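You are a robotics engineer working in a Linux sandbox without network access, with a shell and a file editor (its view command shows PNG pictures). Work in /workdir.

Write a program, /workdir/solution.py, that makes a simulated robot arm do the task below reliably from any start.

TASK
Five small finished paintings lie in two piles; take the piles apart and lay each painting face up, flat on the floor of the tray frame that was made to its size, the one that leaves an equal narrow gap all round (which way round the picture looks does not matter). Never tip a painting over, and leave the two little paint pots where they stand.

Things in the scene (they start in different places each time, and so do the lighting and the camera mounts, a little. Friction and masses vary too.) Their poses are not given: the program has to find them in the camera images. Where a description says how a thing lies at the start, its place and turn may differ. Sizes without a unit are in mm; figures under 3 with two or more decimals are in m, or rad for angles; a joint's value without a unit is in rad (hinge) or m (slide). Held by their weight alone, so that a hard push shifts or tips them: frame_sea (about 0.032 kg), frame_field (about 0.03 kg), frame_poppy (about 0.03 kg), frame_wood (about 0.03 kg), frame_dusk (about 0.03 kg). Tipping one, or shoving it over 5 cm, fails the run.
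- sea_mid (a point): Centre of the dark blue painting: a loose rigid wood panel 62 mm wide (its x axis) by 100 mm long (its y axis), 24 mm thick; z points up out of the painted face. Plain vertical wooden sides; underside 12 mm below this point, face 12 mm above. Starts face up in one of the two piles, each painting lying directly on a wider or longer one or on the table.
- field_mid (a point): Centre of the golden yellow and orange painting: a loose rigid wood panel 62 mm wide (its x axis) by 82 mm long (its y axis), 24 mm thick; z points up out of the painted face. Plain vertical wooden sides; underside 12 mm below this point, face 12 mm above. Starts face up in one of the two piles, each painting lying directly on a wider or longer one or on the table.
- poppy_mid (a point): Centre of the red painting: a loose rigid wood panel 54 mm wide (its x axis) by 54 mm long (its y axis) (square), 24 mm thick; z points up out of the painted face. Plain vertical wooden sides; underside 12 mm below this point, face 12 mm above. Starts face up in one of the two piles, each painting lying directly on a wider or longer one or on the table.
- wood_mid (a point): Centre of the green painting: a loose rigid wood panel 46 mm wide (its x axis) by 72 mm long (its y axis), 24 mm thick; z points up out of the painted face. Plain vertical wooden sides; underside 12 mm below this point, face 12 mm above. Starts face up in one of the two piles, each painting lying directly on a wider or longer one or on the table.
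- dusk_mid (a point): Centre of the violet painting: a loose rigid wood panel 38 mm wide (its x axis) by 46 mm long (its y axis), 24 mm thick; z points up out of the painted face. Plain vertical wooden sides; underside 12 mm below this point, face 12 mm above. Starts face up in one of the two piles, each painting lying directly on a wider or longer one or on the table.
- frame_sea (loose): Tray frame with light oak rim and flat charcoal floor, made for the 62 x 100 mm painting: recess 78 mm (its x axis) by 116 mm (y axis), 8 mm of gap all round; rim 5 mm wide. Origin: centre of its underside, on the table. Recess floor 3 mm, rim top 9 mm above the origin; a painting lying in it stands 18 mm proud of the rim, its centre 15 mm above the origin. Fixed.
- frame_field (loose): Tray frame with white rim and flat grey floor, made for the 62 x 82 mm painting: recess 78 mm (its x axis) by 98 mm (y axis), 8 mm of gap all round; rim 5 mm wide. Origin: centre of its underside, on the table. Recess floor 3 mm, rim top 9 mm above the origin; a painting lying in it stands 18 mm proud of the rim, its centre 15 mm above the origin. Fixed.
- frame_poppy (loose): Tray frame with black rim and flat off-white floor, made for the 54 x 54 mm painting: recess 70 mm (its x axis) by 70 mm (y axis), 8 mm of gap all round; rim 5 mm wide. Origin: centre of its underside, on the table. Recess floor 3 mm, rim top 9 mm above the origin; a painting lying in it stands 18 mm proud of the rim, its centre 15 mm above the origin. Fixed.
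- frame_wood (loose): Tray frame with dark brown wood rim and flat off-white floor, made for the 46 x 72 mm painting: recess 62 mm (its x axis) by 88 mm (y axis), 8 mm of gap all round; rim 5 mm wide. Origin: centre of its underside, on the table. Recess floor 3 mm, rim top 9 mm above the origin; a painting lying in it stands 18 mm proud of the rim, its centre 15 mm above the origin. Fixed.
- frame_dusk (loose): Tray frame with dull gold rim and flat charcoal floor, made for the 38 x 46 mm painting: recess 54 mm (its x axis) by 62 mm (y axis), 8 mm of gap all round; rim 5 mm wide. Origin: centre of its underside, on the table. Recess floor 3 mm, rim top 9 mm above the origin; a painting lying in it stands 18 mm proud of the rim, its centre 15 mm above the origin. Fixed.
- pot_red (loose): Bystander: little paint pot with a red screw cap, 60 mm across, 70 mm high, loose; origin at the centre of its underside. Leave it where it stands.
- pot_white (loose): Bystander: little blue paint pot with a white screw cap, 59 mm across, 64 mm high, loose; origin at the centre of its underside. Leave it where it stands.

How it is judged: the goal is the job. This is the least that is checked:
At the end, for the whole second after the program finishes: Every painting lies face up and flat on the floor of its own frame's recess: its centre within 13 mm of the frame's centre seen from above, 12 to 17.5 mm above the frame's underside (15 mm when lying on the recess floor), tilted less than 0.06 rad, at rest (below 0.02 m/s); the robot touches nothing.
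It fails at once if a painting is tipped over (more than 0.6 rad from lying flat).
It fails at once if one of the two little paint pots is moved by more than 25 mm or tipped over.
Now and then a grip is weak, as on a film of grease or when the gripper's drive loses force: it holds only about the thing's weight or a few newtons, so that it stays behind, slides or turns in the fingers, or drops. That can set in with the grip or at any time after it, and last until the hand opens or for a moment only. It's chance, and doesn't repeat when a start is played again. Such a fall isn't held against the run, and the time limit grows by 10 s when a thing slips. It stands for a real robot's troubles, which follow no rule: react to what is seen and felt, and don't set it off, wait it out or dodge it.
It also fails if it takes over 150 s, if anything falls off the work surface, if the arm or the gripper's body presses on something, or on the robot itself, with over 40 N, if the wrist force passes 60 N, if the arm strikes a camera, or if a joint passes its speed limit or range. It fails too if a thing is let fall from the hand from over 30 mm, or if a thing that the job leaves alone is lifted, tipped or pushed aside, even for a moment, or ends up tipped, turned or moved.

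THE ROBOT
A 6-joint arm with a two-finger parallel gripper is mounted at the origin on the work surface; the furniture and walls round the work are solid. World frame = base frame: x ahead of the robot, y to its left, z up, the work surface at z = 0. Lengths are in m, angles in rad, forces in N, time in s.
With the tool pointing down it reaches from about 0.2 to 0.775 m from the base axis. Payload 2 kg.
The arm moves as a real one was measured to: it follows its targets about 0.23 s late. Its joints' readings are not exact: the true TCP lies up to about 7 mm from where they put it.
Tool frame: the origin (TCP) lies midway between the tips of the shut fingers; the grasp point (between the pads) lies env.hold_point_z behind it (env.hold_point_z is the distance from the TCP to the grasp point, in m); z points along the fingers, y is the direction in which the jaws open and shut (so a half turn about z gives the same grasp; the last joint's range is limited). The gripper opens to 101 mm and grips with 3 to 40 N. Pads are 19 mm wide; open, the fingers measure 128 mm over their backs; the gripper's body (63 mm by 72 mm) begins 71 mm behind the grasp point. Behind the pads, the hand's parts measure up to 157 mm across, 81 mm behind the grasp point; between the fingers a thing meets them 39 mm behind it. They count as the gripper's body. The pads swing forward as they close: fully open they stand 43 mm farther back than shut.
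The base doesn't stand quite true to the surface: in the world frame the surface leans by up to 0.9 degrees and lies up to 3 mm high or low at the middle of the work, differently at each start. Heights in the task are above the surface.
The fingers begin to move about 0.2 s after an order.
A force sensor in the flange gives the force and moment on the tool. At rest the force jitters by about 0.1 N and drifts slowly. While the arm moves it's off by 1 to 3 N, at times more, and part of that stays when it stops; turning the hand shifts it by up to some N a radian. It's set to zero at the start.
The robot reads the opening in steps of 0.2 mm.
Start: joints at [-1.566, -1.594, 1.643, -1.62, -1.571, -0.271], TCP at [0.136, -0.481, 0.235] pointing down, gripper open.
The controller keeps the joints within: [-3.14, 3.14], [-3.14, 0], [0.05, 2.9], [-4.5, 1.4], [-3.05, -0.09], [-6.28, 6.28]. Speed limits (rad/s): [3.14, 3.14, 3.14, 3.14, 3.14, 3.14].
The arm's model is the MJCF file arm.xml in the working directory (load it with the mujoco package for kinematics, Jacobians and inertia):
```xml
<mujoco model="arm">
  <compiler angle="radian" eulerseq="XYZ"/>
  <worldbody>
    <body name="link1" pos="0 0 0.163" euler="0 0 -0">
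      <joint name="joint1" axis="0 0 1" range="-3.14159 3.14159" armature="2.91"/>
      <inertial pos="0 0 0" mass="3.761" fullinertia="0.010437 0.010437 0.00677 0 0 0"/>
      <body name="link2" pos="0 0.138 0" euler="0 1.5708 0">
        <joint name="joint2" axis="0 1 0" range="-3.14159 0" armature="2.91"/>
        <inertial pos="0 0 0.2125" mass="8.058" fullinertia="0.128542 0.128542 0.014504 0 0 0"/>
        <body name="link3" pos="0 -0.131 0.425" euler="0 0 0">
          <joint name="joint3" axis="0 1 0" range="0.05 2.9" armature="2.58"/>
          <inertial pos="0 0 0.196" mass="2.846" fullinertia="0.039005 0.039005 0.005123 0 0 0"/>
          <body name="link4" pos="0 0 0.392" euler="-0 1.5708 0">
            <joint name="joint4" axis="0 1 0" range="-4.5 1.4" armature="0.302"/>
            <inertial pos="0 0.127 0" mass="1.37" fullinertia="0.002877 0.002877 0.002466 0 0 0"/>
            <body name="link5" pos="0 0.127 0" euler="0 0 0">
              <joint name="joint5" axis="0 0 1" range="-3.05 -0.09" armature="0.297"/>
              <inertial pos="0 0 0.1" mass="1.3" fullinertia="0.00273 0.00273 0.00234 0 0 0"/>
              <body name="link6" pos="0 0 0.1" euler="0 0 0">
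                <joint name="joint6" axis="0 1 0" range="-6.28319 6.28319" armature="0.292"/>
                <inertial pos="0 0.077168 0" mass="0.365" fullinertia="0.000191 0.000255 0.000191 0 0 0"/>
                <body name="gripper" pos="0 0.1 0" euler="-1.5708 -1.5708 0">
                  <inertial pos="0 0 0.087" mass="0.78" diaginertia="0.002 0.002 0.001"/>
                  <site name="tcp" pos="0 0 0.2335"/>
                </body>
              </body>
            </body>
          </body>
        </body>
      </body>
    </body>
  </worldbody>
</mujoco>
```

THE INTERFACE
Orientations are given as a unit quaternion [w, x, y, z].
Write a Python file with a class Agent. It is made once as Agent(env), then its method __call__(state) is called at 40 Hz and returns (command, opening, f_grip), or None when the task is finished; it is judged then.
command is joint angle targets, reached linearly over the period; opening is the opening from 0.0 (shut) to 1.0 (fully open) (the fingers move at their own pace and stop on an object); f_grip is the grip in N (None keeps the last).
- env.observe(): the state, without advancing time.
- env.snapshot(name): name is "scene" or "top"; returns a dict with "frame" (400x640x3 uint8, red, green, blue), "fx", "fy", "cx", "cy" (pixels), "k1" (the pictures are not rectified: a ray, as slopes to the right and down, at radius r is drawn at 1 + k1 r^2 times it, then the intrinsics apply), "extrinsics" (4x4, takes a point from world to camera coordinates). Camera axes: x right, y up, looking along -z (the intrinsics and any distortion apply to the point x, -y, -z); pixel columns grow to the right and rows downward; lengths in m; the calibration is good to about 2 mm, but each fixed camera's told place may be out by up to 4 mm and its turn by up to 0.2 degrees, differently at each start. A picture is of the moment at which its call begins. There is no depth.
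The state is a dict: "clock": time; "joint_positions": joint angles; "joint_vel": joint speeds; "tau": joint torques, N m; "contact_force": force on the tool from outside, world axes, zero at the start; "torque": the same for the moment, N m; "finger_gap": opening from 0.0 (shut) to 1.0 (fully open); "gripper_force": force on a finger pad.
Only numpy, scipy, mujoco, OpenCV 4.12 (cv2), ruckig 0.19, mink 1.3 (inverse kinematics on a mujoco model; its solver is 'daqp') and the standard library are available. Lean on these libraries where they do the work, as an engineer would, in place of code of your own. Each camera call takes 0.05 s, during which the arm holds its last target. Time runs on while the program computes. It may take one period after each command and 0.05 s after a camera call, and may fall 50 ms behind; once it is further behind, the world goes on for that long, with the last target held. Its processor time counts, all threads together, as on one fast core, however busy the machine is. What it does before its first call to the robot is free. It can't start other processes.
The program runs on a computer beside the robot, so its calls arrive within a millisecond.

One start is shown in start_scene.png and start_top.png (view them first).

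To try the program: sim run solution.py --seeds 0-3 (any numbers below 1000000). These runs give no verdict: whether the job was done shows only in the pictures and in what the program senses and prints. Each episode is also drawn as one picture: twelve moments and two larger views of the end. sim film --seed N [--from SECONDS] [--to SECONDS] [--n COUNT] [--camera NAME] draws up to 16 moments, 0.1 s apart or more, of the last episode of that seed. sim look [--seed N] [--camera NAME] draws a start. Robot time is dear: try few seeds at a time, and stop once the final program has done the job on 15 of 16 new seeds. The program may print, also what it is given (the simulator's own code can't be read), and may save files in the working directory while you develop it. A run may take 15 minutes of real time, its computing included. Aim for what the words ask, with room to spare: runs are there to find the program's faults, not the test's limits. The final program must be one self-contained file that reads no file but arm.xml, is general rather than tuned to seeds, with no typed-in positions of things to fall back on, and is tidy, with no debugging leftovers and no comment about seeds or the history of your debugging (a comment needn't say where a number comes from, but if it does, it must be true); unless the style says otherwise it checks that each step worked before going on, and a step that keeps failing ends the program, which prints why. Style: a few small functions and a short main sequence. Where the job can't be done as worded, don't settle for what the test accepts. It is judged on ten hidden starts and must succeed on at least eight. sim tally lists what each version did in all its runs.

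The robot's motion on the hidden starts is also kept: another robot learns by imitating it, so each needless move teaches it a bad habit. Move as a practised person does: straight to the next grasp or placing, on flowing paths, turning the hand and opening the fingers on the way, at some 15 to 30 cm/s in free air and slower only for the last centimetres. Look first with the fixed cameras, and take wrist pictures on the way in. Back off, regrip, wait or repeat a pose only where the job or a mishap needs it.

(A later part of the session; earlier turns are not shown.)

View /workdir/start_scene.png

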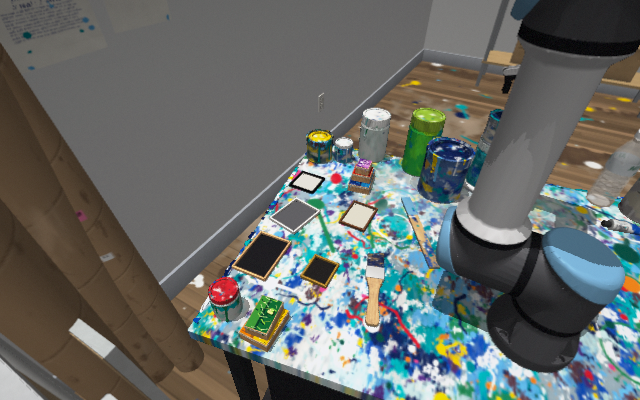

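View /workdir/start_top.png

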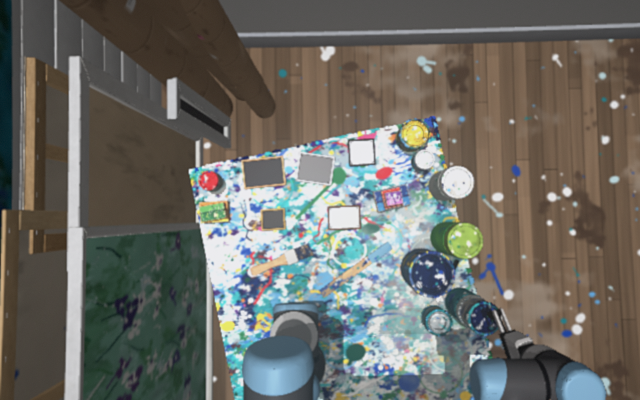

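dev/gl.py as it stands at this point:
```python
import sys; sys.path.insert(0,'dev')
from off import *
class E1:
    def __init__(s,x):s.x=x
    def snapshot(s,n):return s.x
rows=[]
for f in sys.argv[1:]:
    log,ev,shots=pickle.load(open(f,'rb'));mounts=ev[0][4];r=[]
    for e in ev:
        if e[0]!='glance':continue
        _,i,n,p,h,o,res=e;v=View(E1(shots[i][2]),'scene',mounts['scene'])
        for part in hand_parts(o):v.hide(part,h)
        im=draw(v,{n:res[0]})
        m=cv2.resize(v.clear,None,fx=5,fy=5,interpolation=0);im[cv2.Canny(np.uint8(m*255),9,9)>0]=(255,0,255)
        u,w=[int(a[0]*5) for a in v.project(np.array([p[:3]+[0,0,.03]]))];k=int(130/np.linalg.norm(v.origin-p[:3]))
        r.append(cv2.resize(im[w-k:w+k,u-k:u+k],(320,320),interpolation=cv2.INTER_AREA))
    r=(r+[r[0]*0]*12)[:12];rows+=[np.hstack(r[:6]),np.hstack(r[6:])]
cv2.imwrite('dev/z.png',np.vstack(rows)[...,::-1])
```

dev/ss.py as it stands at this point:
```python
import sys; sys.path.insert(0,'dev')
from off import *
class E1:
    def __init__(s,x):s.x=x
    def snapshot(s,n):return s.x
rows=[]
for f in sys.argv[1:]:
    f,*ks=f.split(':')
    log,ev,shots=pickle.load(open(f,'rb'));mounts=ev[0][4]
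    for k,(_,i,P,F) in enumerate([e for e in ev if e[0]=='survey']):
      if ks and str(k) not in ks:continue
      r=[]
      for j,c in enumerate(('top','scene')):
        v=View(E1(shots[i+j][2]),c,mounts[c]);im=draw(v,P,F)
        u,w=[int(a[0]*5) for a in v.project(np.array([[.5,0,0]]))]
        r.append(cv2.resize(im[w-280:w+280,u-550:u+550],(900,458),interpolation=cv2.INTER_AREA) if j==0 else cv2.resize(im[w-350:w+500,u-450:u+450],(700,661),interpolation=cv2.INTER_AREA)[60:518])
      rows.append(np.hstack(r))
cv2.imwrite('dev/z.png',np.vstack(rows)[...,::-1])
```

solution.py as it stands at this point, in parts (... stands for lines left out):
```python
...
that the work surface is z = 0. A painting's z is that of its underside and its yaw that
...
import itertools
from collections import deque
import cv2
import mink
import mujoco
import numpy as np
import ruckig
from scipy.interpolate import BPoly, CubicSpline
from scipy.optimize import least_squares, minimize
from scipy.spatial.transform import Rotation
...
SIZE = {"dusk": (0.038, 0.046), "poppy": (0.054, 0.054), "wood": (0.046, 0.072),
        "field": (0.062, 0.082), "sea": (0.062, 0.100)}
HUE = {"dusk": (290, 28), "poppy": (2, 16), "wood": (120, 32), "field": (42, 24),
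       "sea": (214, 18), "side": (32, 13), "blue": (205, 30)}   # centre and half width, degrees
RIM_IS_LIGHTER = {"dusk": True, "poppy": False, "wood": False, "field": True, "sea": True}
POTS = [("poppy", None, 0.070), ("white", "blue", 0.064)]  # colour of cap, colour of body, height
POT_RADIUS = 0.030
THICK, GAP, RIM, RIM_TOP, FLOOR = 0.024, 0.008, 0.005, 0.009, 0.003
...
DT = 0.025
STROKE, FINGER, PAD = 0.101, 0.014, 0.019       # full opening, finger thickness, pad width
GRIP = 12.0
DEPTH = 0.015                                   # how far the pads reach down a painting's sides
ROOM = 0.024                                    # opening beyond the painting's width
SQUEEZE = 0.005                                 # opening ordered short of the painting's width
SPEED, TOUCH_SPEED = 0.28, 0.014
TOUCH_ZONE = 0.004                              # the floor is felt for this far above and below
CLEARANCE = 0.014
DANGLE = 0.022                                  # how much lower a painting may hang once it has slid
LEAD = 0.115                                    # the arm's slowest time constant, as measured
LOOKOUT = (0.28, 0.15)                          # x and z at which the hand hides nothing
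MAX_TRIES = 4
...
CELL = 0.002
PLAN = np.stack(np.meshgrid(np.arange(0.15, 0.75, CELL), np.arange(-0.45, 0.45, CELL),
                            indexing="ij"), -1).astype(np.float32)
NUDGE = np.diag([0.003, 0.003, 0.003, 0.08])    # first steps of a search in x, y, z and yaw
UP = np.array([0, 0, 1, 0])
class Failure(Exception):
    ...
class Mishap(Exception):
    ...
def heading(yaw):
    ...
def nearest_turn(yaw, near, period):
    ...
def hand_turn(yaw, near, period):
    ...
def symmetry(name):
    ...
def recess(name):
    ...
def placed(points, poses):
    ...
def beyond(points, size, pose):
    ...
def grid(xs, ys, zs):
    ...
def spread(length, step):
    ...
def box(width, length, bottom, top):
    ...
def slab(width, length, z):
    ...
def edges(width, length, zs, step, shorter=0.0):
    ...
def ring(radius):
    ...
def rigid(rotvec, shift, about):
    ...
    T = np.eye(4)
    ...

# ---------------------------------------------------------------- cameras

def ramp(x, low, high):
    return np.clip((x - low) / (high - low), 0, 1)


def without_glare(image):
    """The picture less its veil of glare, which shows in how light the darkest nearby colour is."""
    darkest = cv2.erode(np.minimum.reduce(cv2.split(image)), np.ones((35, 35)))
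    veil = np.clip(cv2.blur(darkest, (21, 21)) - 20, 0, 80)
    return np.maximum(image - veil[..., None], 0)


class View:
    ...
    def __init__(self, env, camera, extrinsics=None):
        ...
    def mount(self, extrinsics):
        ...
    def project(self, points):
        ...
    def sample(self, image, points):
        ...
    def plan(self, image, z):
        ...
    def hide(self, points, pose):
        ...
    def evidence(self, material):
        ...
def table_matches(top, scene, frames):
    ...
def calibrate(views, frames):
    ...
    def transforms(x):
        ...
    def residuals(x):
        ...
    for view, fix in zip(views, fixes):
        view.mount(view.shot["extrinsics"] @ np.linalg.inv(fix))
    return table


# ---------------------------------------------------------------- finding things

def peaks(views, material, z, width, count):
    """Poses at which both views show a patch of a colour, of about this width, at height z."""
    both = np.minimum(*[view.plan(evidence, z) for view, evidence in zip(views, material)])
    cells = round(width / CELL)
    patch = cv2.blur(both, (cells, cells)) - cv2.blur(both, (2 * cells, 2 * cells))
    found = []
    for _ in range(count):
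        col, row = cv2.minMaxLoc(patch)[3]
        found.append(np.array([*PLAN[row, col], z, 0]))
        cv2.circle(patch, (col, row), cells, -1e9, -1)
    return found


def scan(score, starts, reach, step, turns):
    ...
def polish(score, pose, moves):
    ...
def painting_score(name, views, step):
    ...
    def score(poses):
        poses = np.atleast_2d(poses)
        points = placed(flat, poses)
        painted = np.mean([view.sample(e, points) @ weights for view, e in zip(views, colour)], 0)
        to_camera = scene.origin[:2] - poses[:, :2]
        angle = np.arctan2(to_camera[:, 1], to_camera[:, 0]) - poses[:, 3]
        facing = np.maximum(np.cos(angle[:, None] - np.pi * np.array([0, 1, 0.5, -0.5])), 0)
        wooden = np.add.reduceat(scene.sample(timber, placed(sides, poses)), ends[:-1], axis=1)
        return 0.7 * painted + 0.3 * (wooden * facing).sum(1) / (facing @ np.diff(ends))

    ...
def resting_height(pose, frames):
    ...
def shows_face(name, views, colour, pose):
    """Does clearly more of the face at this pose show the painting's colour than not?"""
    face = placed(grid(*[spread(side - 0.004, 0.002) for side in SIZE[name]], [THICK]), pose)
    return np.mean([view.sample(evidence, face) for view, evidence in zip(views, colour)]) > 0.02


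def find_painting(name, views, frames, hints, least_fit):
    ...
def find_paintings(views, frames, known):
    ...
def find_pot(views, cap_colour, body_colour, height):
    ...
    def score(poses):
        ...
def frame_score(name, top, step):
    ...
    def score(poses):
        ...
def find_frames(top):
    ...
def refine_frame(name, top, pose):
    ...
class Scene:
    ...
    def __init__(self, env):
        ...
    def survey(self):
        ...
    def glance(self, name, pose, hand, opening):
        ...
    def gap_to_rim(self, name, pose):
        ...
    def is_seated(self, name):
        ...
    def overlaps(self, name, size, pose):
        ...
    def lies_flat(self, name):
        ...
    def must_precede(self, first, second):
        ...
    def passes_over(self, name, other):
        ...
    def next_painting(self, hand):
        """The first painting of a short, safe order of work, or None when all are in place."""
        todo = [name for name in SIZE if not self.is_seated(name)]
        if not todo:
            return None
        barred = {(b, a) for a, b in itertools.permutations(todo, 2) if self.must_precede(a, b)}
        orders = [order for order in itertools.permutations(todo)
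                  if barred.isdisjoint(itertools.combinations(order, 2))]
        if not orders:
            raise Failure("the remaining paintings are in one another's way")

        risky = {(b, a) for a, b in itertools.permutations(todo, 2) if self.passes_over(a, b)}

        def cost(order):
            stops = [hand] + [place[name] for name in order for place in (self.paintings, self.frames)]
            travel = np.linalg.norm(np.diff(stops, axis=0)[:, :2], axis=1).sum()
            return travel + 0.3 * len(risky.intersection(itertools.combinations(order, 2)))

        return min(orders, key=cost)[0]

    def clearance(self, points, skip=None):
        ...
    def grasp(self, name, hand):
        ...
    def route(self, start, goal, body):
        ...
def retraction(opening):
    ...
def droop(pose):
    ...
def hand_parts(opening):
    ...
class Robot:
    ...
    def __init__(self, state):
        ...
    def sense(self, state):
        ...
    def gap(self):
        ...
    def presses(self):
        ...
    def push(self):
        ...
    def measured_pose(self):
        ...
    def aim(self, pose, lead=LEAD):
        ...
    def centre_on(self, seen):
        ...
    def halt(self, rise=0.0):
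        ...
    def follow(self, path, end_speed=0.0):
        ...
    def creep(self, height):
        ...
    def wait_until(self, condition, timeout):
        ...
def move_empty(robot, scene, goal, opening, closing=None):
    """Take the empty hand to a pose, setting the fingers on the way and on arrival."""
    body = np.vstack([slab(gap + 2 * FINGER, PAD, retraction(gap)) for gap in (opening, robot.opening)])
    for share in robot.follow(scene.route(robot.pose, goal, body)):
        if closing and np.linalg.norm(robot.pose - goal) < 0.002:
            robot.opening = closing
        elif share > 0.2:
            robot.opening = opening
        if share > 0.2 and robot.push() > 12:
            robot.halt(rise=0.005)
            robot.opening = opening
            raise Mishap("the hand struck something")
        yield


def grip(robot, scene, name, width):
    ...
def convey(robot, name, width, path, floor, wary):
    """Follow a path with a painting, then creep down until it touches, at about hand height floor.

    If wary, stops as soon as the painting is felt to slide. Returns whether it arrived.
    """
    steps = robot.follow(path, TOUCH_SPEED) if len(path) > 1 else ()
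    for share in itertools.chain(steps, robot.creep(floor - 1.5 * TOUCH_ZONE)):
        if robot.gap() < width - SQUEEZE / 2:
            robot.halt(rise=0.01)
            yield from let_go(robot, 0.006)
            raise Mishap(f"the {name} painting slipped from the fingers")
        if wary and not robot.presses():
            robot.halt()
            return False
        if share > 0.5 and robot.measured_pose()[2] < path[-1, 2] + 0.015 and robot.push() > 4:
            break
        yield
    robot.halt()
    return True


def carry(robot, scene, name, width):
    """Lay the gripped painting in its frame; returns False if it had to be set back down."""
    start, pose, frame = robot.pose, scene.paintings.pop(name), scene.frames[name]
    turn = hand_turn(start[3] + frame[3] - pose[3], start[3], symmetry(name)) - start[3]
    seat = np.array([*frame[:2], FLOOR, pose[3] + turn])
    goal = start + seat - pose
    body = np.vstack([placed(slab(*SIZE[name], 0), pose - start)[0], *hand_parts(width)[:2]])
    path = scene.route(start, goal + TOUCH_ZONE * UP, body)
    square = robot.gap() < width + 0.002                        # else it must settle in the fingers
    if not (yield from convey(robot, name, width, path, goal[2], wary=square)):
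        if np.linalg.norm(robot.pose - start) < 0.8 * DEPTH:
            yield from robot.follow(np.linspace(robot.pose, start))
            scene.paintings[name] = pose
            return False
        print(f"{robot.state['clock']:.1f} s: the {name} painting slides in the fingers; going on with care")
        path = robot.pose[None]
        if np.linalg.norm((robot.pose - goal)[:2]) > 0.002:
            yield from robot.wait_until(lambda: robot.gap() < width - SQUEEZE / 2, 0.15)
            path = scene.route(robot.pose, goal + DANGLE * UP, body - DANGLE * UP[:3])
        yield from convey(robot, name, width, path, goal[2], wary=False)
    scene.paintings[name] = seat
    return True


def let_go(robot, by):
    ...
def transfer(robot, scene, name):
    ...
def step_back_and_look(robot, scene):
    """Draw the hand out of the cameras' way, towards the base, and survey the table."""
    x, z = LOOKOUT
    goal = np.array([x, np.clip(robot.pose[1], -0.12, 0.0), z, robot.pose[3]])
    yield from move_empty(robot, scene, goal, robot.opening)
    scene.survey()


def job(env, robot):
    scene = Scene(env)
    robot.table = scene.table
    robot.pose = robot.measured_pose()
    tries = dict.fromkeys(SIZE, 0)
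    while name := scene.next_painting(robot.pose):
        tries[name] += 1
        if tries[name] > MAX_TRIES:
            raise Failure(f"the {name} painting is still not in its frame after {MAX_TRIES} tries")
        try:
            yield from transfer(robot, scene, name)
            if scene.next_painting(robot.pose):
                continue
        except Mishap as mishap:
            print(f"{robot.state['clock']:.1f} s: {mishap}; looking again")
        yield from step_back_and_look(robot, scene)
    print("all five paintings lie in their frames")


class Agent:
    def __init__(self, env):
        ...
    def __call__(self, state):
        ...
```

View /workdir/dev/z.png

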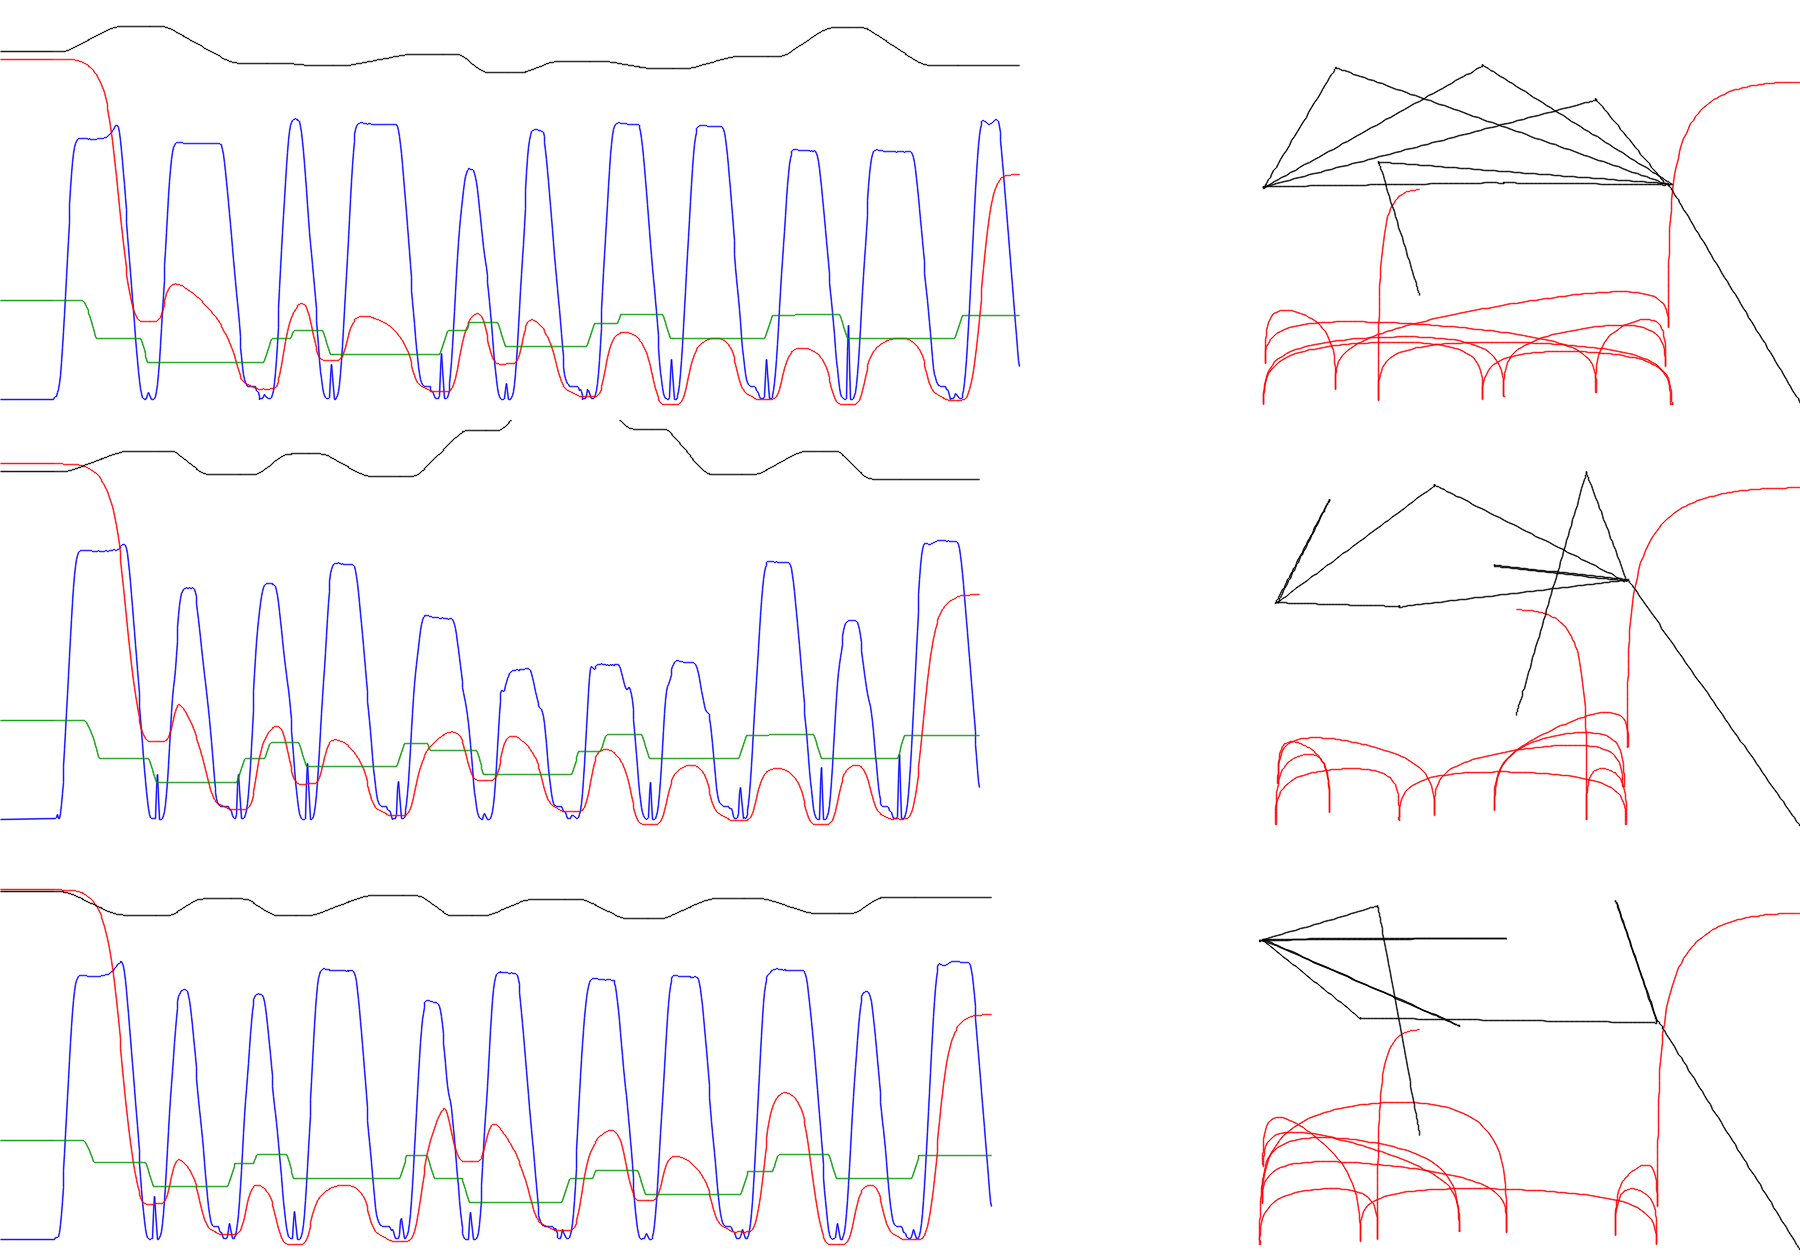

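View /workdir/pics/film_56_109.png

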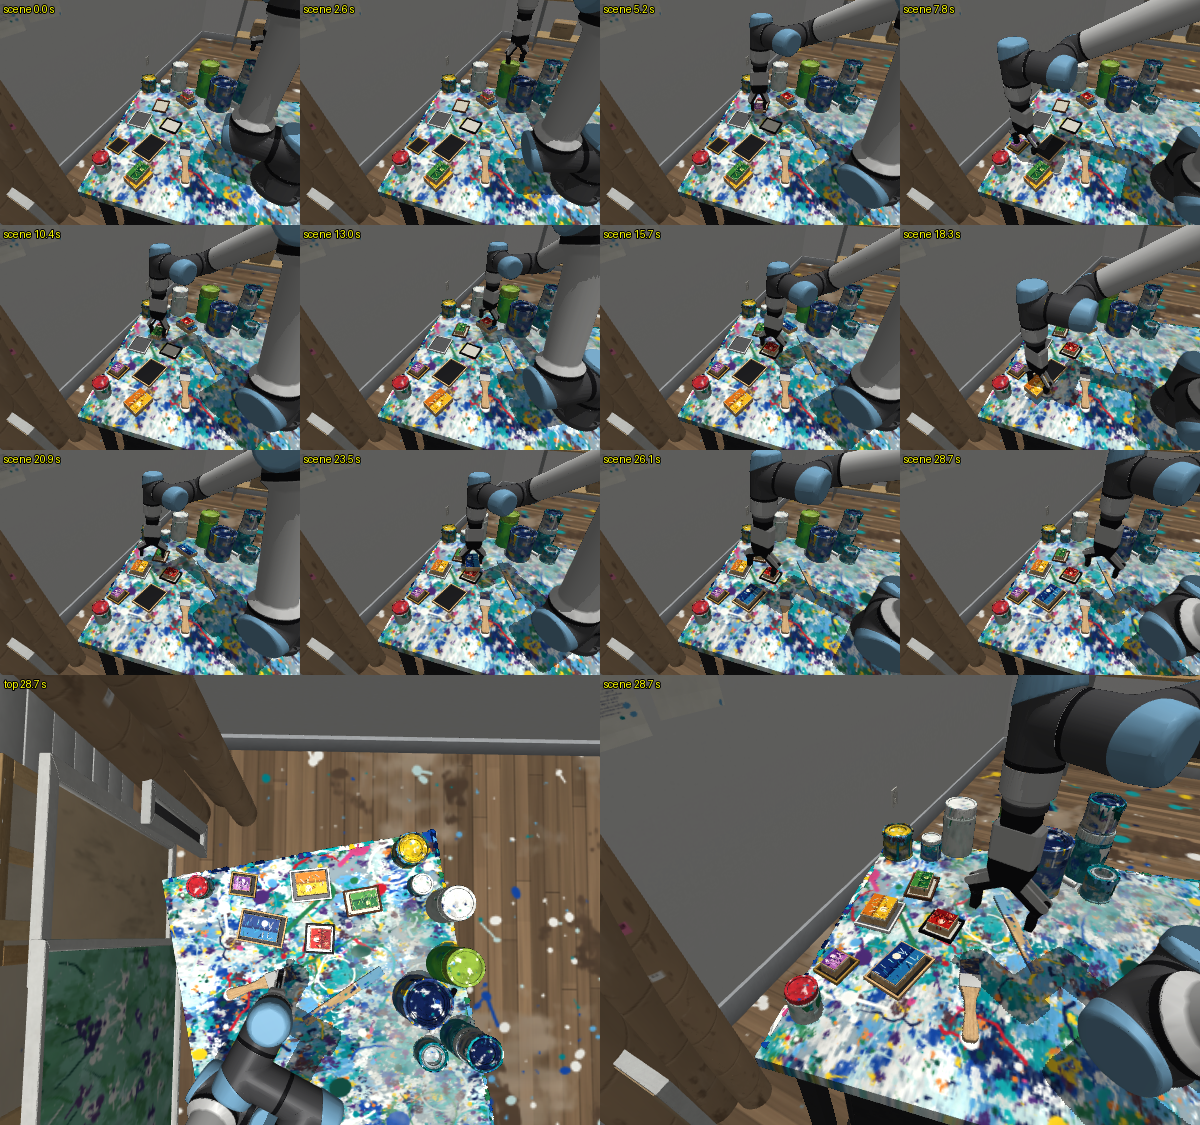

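```bash
cd /workdir; python - <<'E'
s=open('solution.py').read()
def R(a,b):
    global s
    assert s.count(a)==1,a
    s=s.replace(a,b)
R("    body = np.vstack([slab(gap + 2 * FINGER, PAD, retraction(gap)) for gap in (opening, robot.opening)])\n",
"    body = np.vstack([part for gap in (opening, robot.opening)\n                      for part in (slab(gap, PAD, retraction(gap)), *hand_parts(gap))])\n")
R("*hand_parts(width)[:2]])","*hand_parts(width)])")
R("robot.measured_pose()[2] < path[-1, 2] + 0.015","robot.measured_pose()[2] < floor + DANGLE")
R("def peaks(views, material,","def peaks(views, colour,");R("zip(views, material)","zip(views, colour)")
R("def without_glare(image):","def without_glare(image):")
R('''def job(env, robot):
''','''def job(env, robot):
    """Lay the paintings one by one; look the table over after a mishap and at the end."""
''')
R('''    risky = {''','''    risky = {''')
s=s.replace('''one another's way")

        risky''','''one another's way")
        risky''').rstrip()+"\n"
open('solution.py','w').write(s)
E
sed -n 325,500p solution.py; sim run solution.py --seeds 2000-2003
```

```text
    """Pose of a painting, looked for at the hints and at patches of its colour; None if unseen."""
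    colour = [view.evidence(name) for view in views]
    starts = hints + [peak - THICK * UP for layer in (1, 2, 3)
                      for peak in peaks(views, colour, layer * THICK, 0.9 * SIZE[name][0], 2)]
    rough = scan(painting_score(name, views, 0.007), starts, 0.015, 0.006, spread(symmetry(name), np.pi / 12))
    score = painting_score(name, views, 0.0025)
    pose, fit = max((polish(score, start, NUDGE) for start in rough[:4]),
                    key=lambda result: (shows_face(name, views, colour, result[0]), result[1]))
    level = resting_height(pose, frames)
    propped_up = fit > 0.5 and pose[2] > 0 and abs(pose[2] - level) > 0.005     # needs a clear sight
    if not propped_up:
        pose[2] = level
    pose, fit = polish(score, pose, NUDGE[[0, 1, 3]] / 2)
    return pose if fit > least_fit and shows_face(name, views, colour, pose) else None


def find_paintings(views, frames, known):
    """Poses of all paintings. One that cannot be seen keeps its known pose, if it has one."""
    found, least_fit = {}, 0.3 if known else 0.1                # at the start all are sure to lie face up
    for name in SIZE:
        hints = [pose - THICK * UP for pose in found.values() if pose[2] > THICK / 2]
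        hints += [known[name]] if name in known else []
        found[name] = find_painting(name, views, frames, hints, least_fit)
        if found[name] is None:
            if name not in known:
                raise Failure(f"cannot see the {name} painting lying face up")
            found[name] = known[name]
        for view in views:
            view.hide(box(*SIZE[name], 0, THICK), found[name])
    return found


def find_pot(views, cap_colour, body_colour, height):
    """Pose of a pot's cap, a disc that both views show at its height; None if there is none."""
    colour = [view.evidence(cap_colour) for view in views]
    cap, around = np.vstack([ring(r * POT_RADIUS) for r in (0.3, 0.6, 0.85)]), ring(1.2 * POT_RADIUS)
    body = np.vstack([ring(0.6 * POT_RADIUS) - [0, 0, drop * height] for drop in (0.7, 0.9)])
    scene, painted = views[-1], views[-1].evidence(body_colour) if body_colour else None

    def score(poses):
        disc = np.mean([view.sample(e, placed(cap, poses)).mean(1) - view.sample(e, placed(around, poses)).mean(1)
                        for view, e in zip(views, colour)], 0) / 2
        return disc if painted is None else 0.7 * disc + 0.3 * scene.sample(painted, placed(body, poses)).mean(1)

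    pose = scan(score, peaks(views, colour, height, 1.5 * POT_RADIUS, 25), 0.012, 0.003, [0])[0]
    return pose if score(pose)[0] > 0.5 else None


def frame_score(name, top, step):
    """Function of poses: the step in brightness from floor to rim, on all four sides."""
    size = recess(name)
    rim = edges(*size + RIM, [0.007], step, shorter=0.010 + RIM)
    floor = edges(*size - 0.008, [0.005], step, shorter=0.002)
    ends = np.cumsum([0] + [len(side) for side in rim])
    rim, floor = np.vstack(rim), np.vstack(floor)
    light = np.log(top.image[..., 0] + top.image[..., 1] + 40) * (1 if RIM_IS_LIGHTER[name] else -1)
    maps = np.dstack([light, top.clear])

    def score(poses):
        (inner, inner_clear), (outer, outer_clear) = [
            top.sample(maps, placed(points, poses)).transpose(2, 0, 1) for points in (floor, rim)]
        clear = inner_clear * outer_clear + 1e-6
        rise = clear * (outer - inner) + (1 - clear) * np.average(outer - inner, 1, clear, keepdims=True)
        sides = np.add.reduceat(rise, ends[:-1], axis=1) / np.diff(ends)
        uneven = np.average(np.abs(np.diff(inner)), 1, clear[:, 1:] * clear[:, :-1])
        return (sides.mean(1) + sides.min(1)) / 2 - uneven

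    return score


def find_frames(top):
    """Rough poses of the empty frames, looked for round the plain grey patches of the picture."""
    plan, square = top.plan(top.image, FLOOR), np.ones((3, 3))
    busy = cv2.morphologyEx(plan, cv2.MORPH_GRADIENT, square).max(2)
    plain = cv2.erode(np.uint8((busy < 12) & (np.ptp(plan, axis=2) < 40)), square)
    _, _, stats, centres = cv2.connectedComponentsWithStats(plain, connectivity=4)
    starts = [np.array([*PLAN[0, 0] + CELL * centre[::-1], 0, 0])
              for centre, area in zip(centres, stats[:, cv2.CC_STAT_AREA]) if 120 < area < 3000]
    fits, found = [], {}
    for name in SIZE:
        score = frame_score(name, top, 0.015)
        poses = scan(score, starts, recess(name)[1] / 4, 0.005, spread(symmetry(name), np.pi / 30))
        fits += [(fit, name, pose) for pose, fit in (polish(score, p, NUDGE[[0, 1, 3]] / 2) for p in poses[:3])]
    for _, name, pose in sorted(fits, key=lambda fit: -fit[0]):         # surest first, one frame to a place
        if name not in found and all(beyond(pose, recess(key), found[key]) > 0 for key in found):
            found[name] = pose
    return found


def refine_frame(name, top, pose):
    """A frame's exact pose near the given one, or None if its rim cannot be made out."""
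    coarse, fine = frame_score(name, top, 0.008), frame_score(name, top, 0.003)
    for reach in (0.012, 0.051):
        rough = scan(coarse, [pose], reach, 0.003, spread(0.75, 0.05))[0]
        exact, fit = polish(fine, rough, NUDGE[[0, 1, 3]] / 2)
        if fit > 0.08:
            return exact
    return None


# ---------------------------------------------------------------- the scene and ways through it

class Scene:
    """What is known of the things on the table."""

    def __init__(self, env):
        self.env = env
        views = [View(env, "top"), View(env, "scene")]
        rough = find_frames(views[0])
        self.table = calibrate(views, rough)
        self.mounts = {view.camera: view.extrinsics for view in views}
        self.frames = {name: refine_frame(name, views[0], pose) for name, pose in rough.items()}
        for name in SIZE:
            if self.frames.get(name) is None:
                raise Failure(f"cannot see the frame for the {name} painting")
        self.paintings = find_paintings(views, self.frames, {})
        self.pots = [pose for pot in POTS if (pose := find_pot(views, *pot)) is not None]

    def survey(self):
        """Look at everything again. The hand must be out of the way."""
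        views = [View(self.env, camera, mount) for camera, mount in self.mounts.items()]
        for view, pot in itertools.product(views, self.pots):
            view.hide(ring(POT_RADIUS), pot)
        self.paintings = find_paintings(views, self.frames, self.paintings)
        for name, pose in self.frames.items():
            moved = refine_frame(name, views[0], pose)
            if moved is None:
                print(f"cannot make out the frame for the {name} painting; taking it to be where it was")
            else:
                self.frames[name] = moved

    def glance(self, name, pose, hand, opening):
        """Pose of a painting that lies between the fingers, near the given one; None if unseen."""
        view = View(self.env, "scene", self.mounts["scene"])
        for part in hand_parts(opening):
            view.hide(part, hand)
        score = painting_score(name, [view], 0.002)
        seen, fit = polish(score, scan(score, [pose], 0.008, 0.004, [0])[0], NUDGE[:2] / 2)
        return seen if fit > 0.2 else None

    def gap_to_rim(self, name, pose):
        """The narrowest gap between a painting at this pose and the rim of its frame."""
        return -beyond(placed(box(*SIZE[name], 0, 0), pose), recess(name), self.frames[name]).max()

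    def is_seated(self, name):
        pose = self.paintings[name]
        return pose[2] < RIM_TOP and self.gap_to_rim(name, pose) > 0.0015

    def overlaps(self, name, size, pose):
        return beyond(placed(slab(*SIZE[name], 0), self.paintings[name]), size, pose).min() < 0

    def lies_flat(self, name):
        """Is the painting at a whole layer's height, and clear of every frame that could prop it?"""
        pose = self.paintings[name]
        propped = any(self.overlaps(name, recess(key) + 2 * RIM, frame) for key, frame in self.frames.items())
        return pose[2] == resting_height(pose, self.frames) and not propped

    def must_precede(self, first, second):
        """Does the first painting lie on the second, or on the second's frame?"""
        other = self.paintings[second]
        on_top = self.paintings[first][2] > other[2] + THICK / 4 and self.overlaps(first, SIZE[second], other)
        return on_top or self.overlaps(first, recess(second), self.frames[second])

    def passes_over(self, name, other):
        """Is a painting carried over the other's seat, where a fall could tip it over?"""
        way = np.linspace(self.paintings[name], self.frames[name], 20)
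        return beyond(way, SIZE[other], self.frames[other]).min() < SIZE[name][0] / 2

    def next_painting(self, hand):
        """The first painting of a short, safe order of work, or None when all are in place."""
        todo = [name for name in SIZE if not self.is_seated(name)]
        if not todo:
            return None
        barred = {(b, a) for a, b in itertools.permutations(todo, 2) if self.must_precede(a, b)}
        orders = [order for order in itertools.permutations(todo)
                  if barred.isdisjoint(itertools.combinations(order, 2))]
seed 2000: ran (29.68 s, 1.71 s of it while the program computed)
  peaks (forces smoothed over 0.04 s; joint_speed as a share of its limit): {'wrist_N': 24.19, 'joint_speed': 0.58}
  printed:
    4.4 s: weak grip on the dusk painting; gripping again
    all five paintings lie in their frames
seed 2001: ran (26.12 s, 1.75 s of it while the program computed)
  peaks (forces smoothed over 0.04 s; joint_speed as a share of its limit): {'wrist_N': 21.75, 'joint_speed': 0.27}
  printed:
    all five paintings lie in their frames
seed 2002: ran (26.46 s, 1.76 s of it while the program computed)
  peaks (forces smoothed over 0.04 s; joint_speed as a share of its limit): {'wrist_N': 24.33, 'joint_speed': 0.34}
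  printed:
    all five paintings lie in their frames
seed 2003: ran (32.23 s, 1.86 s of it while the program computed)
  peaks (forces smoothed over 0.04 s; joint_speed as a share of its limit): {'wrist_N': 20.76, 'joint_speed': 0.42}
  printed:
    4.7 s: weak grip on the dusk painting; gripping again
    24.9 s: weak grip on the sea painting; gripping again
    all five paintings lie in their frames
seed 2000 drawn, picture: /workdir/pics/film_61_2000.png
seed 2001 drawn, picture: /workdir/pics/film_61_2001.png
seed 2002 drawn, picture: /workdir/pics/film_61_2002.png
seed 2003 drawn, picture: /workdir/pics/film_61_2003.png
4 run
```

```bash
cd /workdir; sim run solution.py --seeds 2004-2009 | grep -v drawn; sim run solution.py --seeds 2010-2015 | grep -v drawn; python - <<'E'
import cv2,glob,numpy as np
t=[]
for k in range(2000,2016):
    im=cv2.imread(sorted(glob.glob(f'pics/film_*_{k}.png'))[-1]);c=cv2.resize(im[800:1000,140:490],None,fx=1.4,fy=1.4,interpolation=cv2.INTER_CUBIC)
    cv2.putText(c,str(k),(5,20),0,.7,(0,255,255),2);t.append(c)
cv2.imwrite('dev/z.png',np.vstack([np.hstack(t[i:i+4]) for i in range(0,16,4)]))
E
```

View /workdir/dev/z.png

```text
seed 2004: ran (28.55 s, 1.88 s of it while the program computed)
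  peaks (forces smoothed over 0.04 s; joint_speed as a share of its limit): {'wrist_N': 17.68, 'joint_speed': 0.55}
  printed:
    all five paintings lie in their frames
seed 2005: ran (30.33 s, 1.86 s of it while the program computed)
  peaks (forces smoothed over 0.04 s; joint_speed as a share of its limit): {'wrist_N': 22.87, 'joint_speed': 0.36}
  printed:
    all five paintings lie in their frames
seed 2006: ran (28.44 s, 1.97 s of it while the program computed)
  peaks (forces smoothed over 0.04 s; joint_speed as a share of its limit): {'wrist_N': 18.03, 'joint_speed': 0.37}
  printed:
    all five paintings lie in their frames
seed 2007: ran (44.03 s, 2.9 s of it while the program computed)
  peaks (forces smoothed over 0.04 s; joint_speed as a share of its limit): {'wrist_N': 21.1, 'joint_speed': 0.42}
  printed:
    24.9 s: weak grip on the sea painting; gripping again
    all five paintings lie in their frames
seed 2008: ran (26.71 s, 1.88 s of it while the program computed)
  peaks (forces smoothed over 0.04 s; joint_speed as a share of its limit): {'wrist_N': 23.98, 'joint_speed': 0.43}
  printed:
    all five paintings lie in their frames
seed 2009: ran (29.97 s, 1.88 s of it while the program computed)
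  peaks (forces smoothed over 0.04 s; joint_speed as a share of its limit): {'wrist_N': 24.35, 'joint_speed': 0.31}
  printed:
    4.7 s: weak grip on the poppy painting; gripping again
    all five paintings lie in their frames
6 run
seed 2010: ran (28.99 s, 2.04 s of it while the program computed)
  peaks (forces smoothed over 0.04 s; joint_speed as a share of its limit): {'wrist_N': 20.63, 'joint_speed': 0.37}
  printed:
    all five paintings lie in their frames
seed 2011: ran (27.54 s, 1.89 s of it while the program computed)
  peaks (forces smoothed over 0.04 s; joint_speed as a share of its limit): {'wrist_N': 21.58, 'joint_speed': 0.34}
  printed:
    4.7 s: weak grip on the dusk painting; gripping again
    all five paintings lie in their frames
seed 2012: ran (26.05 s, 1.88 s of it while the program computed)
  peaks (forces smoothed over 0.04 s; joint_speed as a share of its limit): {'wrist_N': 23.89, 'joint_speed': 0.28}
  printed:
    all five paintings lie in their frames
seed 2013: ran (29.37 s, 2.02 s of it while the program computed)
  peaks (forces smoothed over 0.04 s; joint_speed as a share of its limit): {'wrist_N': 24.34, 'joint_speed': 0.52}
  printed:
    18.0 s: the poppy painting slides in the fingers; going on with care
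    all five paintings lie in their frames
seed 2014: ran (28.17 s, 1.89 s of it while the program computed)
  peaks (forces smoothed over 0.04 s; joint_speed as a share of its limit): {'wrist_N': 21.64, 'joint_speed': 0.48}
  printed:
    all five paintings lie in their frames
seed 2015: ran (29.4 s, 1.77 s of it while the program computed)
  peaks (forces smoothed over 0.04 s; joint_speed as a share of its limit): {'wrist_N': 19.31, 'joint_speed': 0.25}
  printed:
    all five paintings lie in their frames
6 run
```

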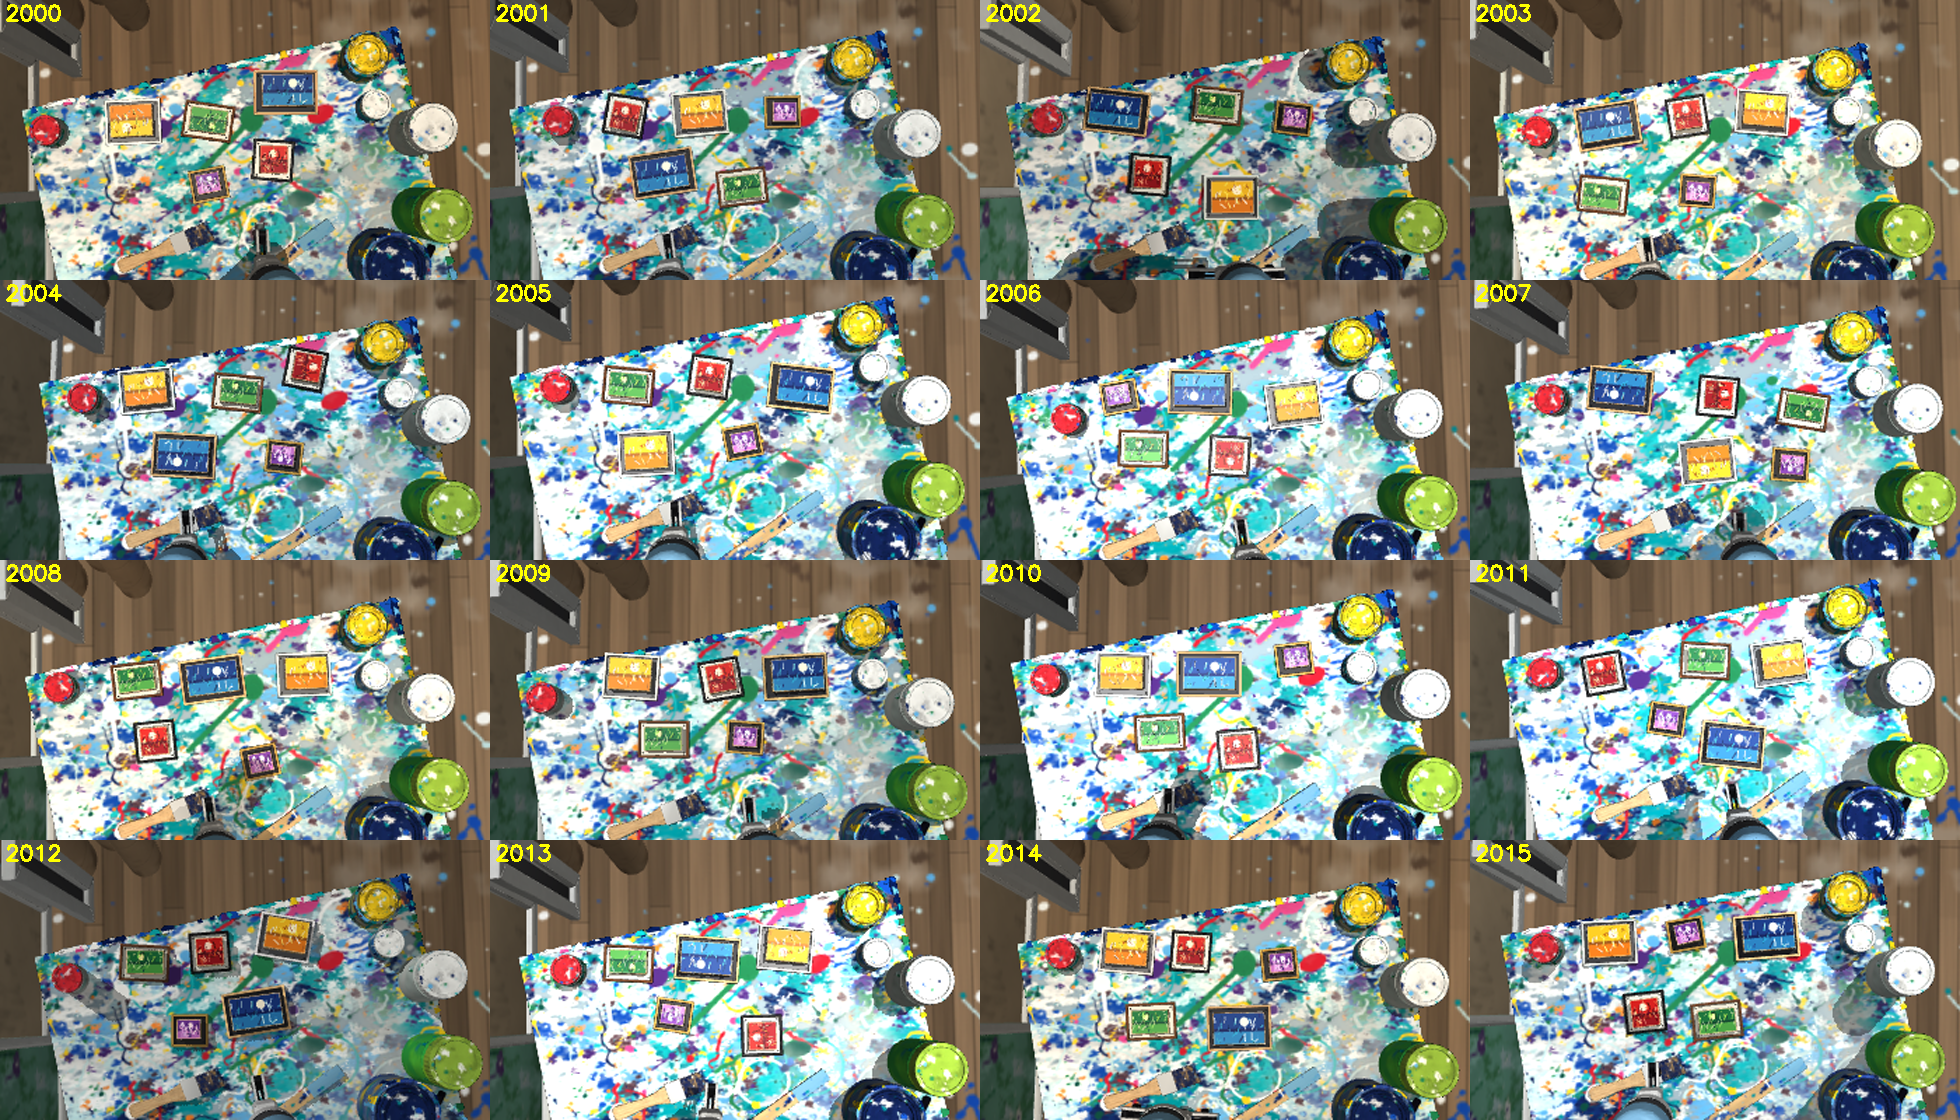

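```bash
cd /workdir; mv logs/r*.pkl logs/old; sim run dev/wrap.py --seeds 2007; python dev/gl.py logs/r*.pkl 2>&1 | tail -1; python dev/ss.py logs/r*.pkl
```

View /workdir/dev/z.png

```text
seed 2007: ran (43.63 s, 2.98 s of it while the program computed)
  peaks (forces smoothed over 0.04 s; joint_speed as a share of its limit): {'wrist_N': 21.29, 'joint_speed': 0.42}
  printed:
    15.3 s: weak grip on the wood painting; gripping again
    survey dusk[ 3.5  4.   3.  23.1] poppy[ 1.5 -0.5  3.   2.6] wood[ 2.7 -1.   3.   1.2] field[-2.2 -0.5  3.  -1.1] sea[ 1.7 -0.   3.   0.3] frames moved [0.6 0.8 0.3 0.9 0.2]
    survey dusk[ -1.1  -4.    3.  -11.9] poppy[ 1.7 -0.4  3.   3. ] wood[ 3.  -1.1  3.   0.8] field[-2.6 -1.   3.  -0.8] sea[ 1.4 -0.7  3.  -0.7] frames moved [0.2 1.4 0.1 0.3 0.1]
    survey dusk[-1.4 -0.4  3.  -4.8] poppy[ 1.8 -0.4  3.   2.8] wood[ 2.9 -0.9  3.   1. ] field[-3.3 -1.4  3.  -1.5] sea[ 1.1 -1.3  3.  -0.8] frames moved [0.3 0.3 0.  0.3 0.3]
    all five paintings lie in their frames
    du [-0.6  0.4] > [0.1 0.6] dz-0.5; po [0.2 1.4] > [ 0.6 -0.2] dz-0.6; wo [-0.3  0.1] wo [-0.3 -0.1] > [1.8 2.1] dz0.2; fi [1.4 0.3] > [-1.2  0.7] dz-0.9; se [-1.9 -0.1] > [1.6 0. ] dz0.5; > [ 0.4 -4.3] dz5.1; > [-1.2  0.8] dz-0.5;
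    logs/r4155082122.pkl
seed 2007 drawn, picture: /workdir/pics/film_74_2007.png
1 run
ValueError: not enough values to unpack (expected 4, got 1)
```

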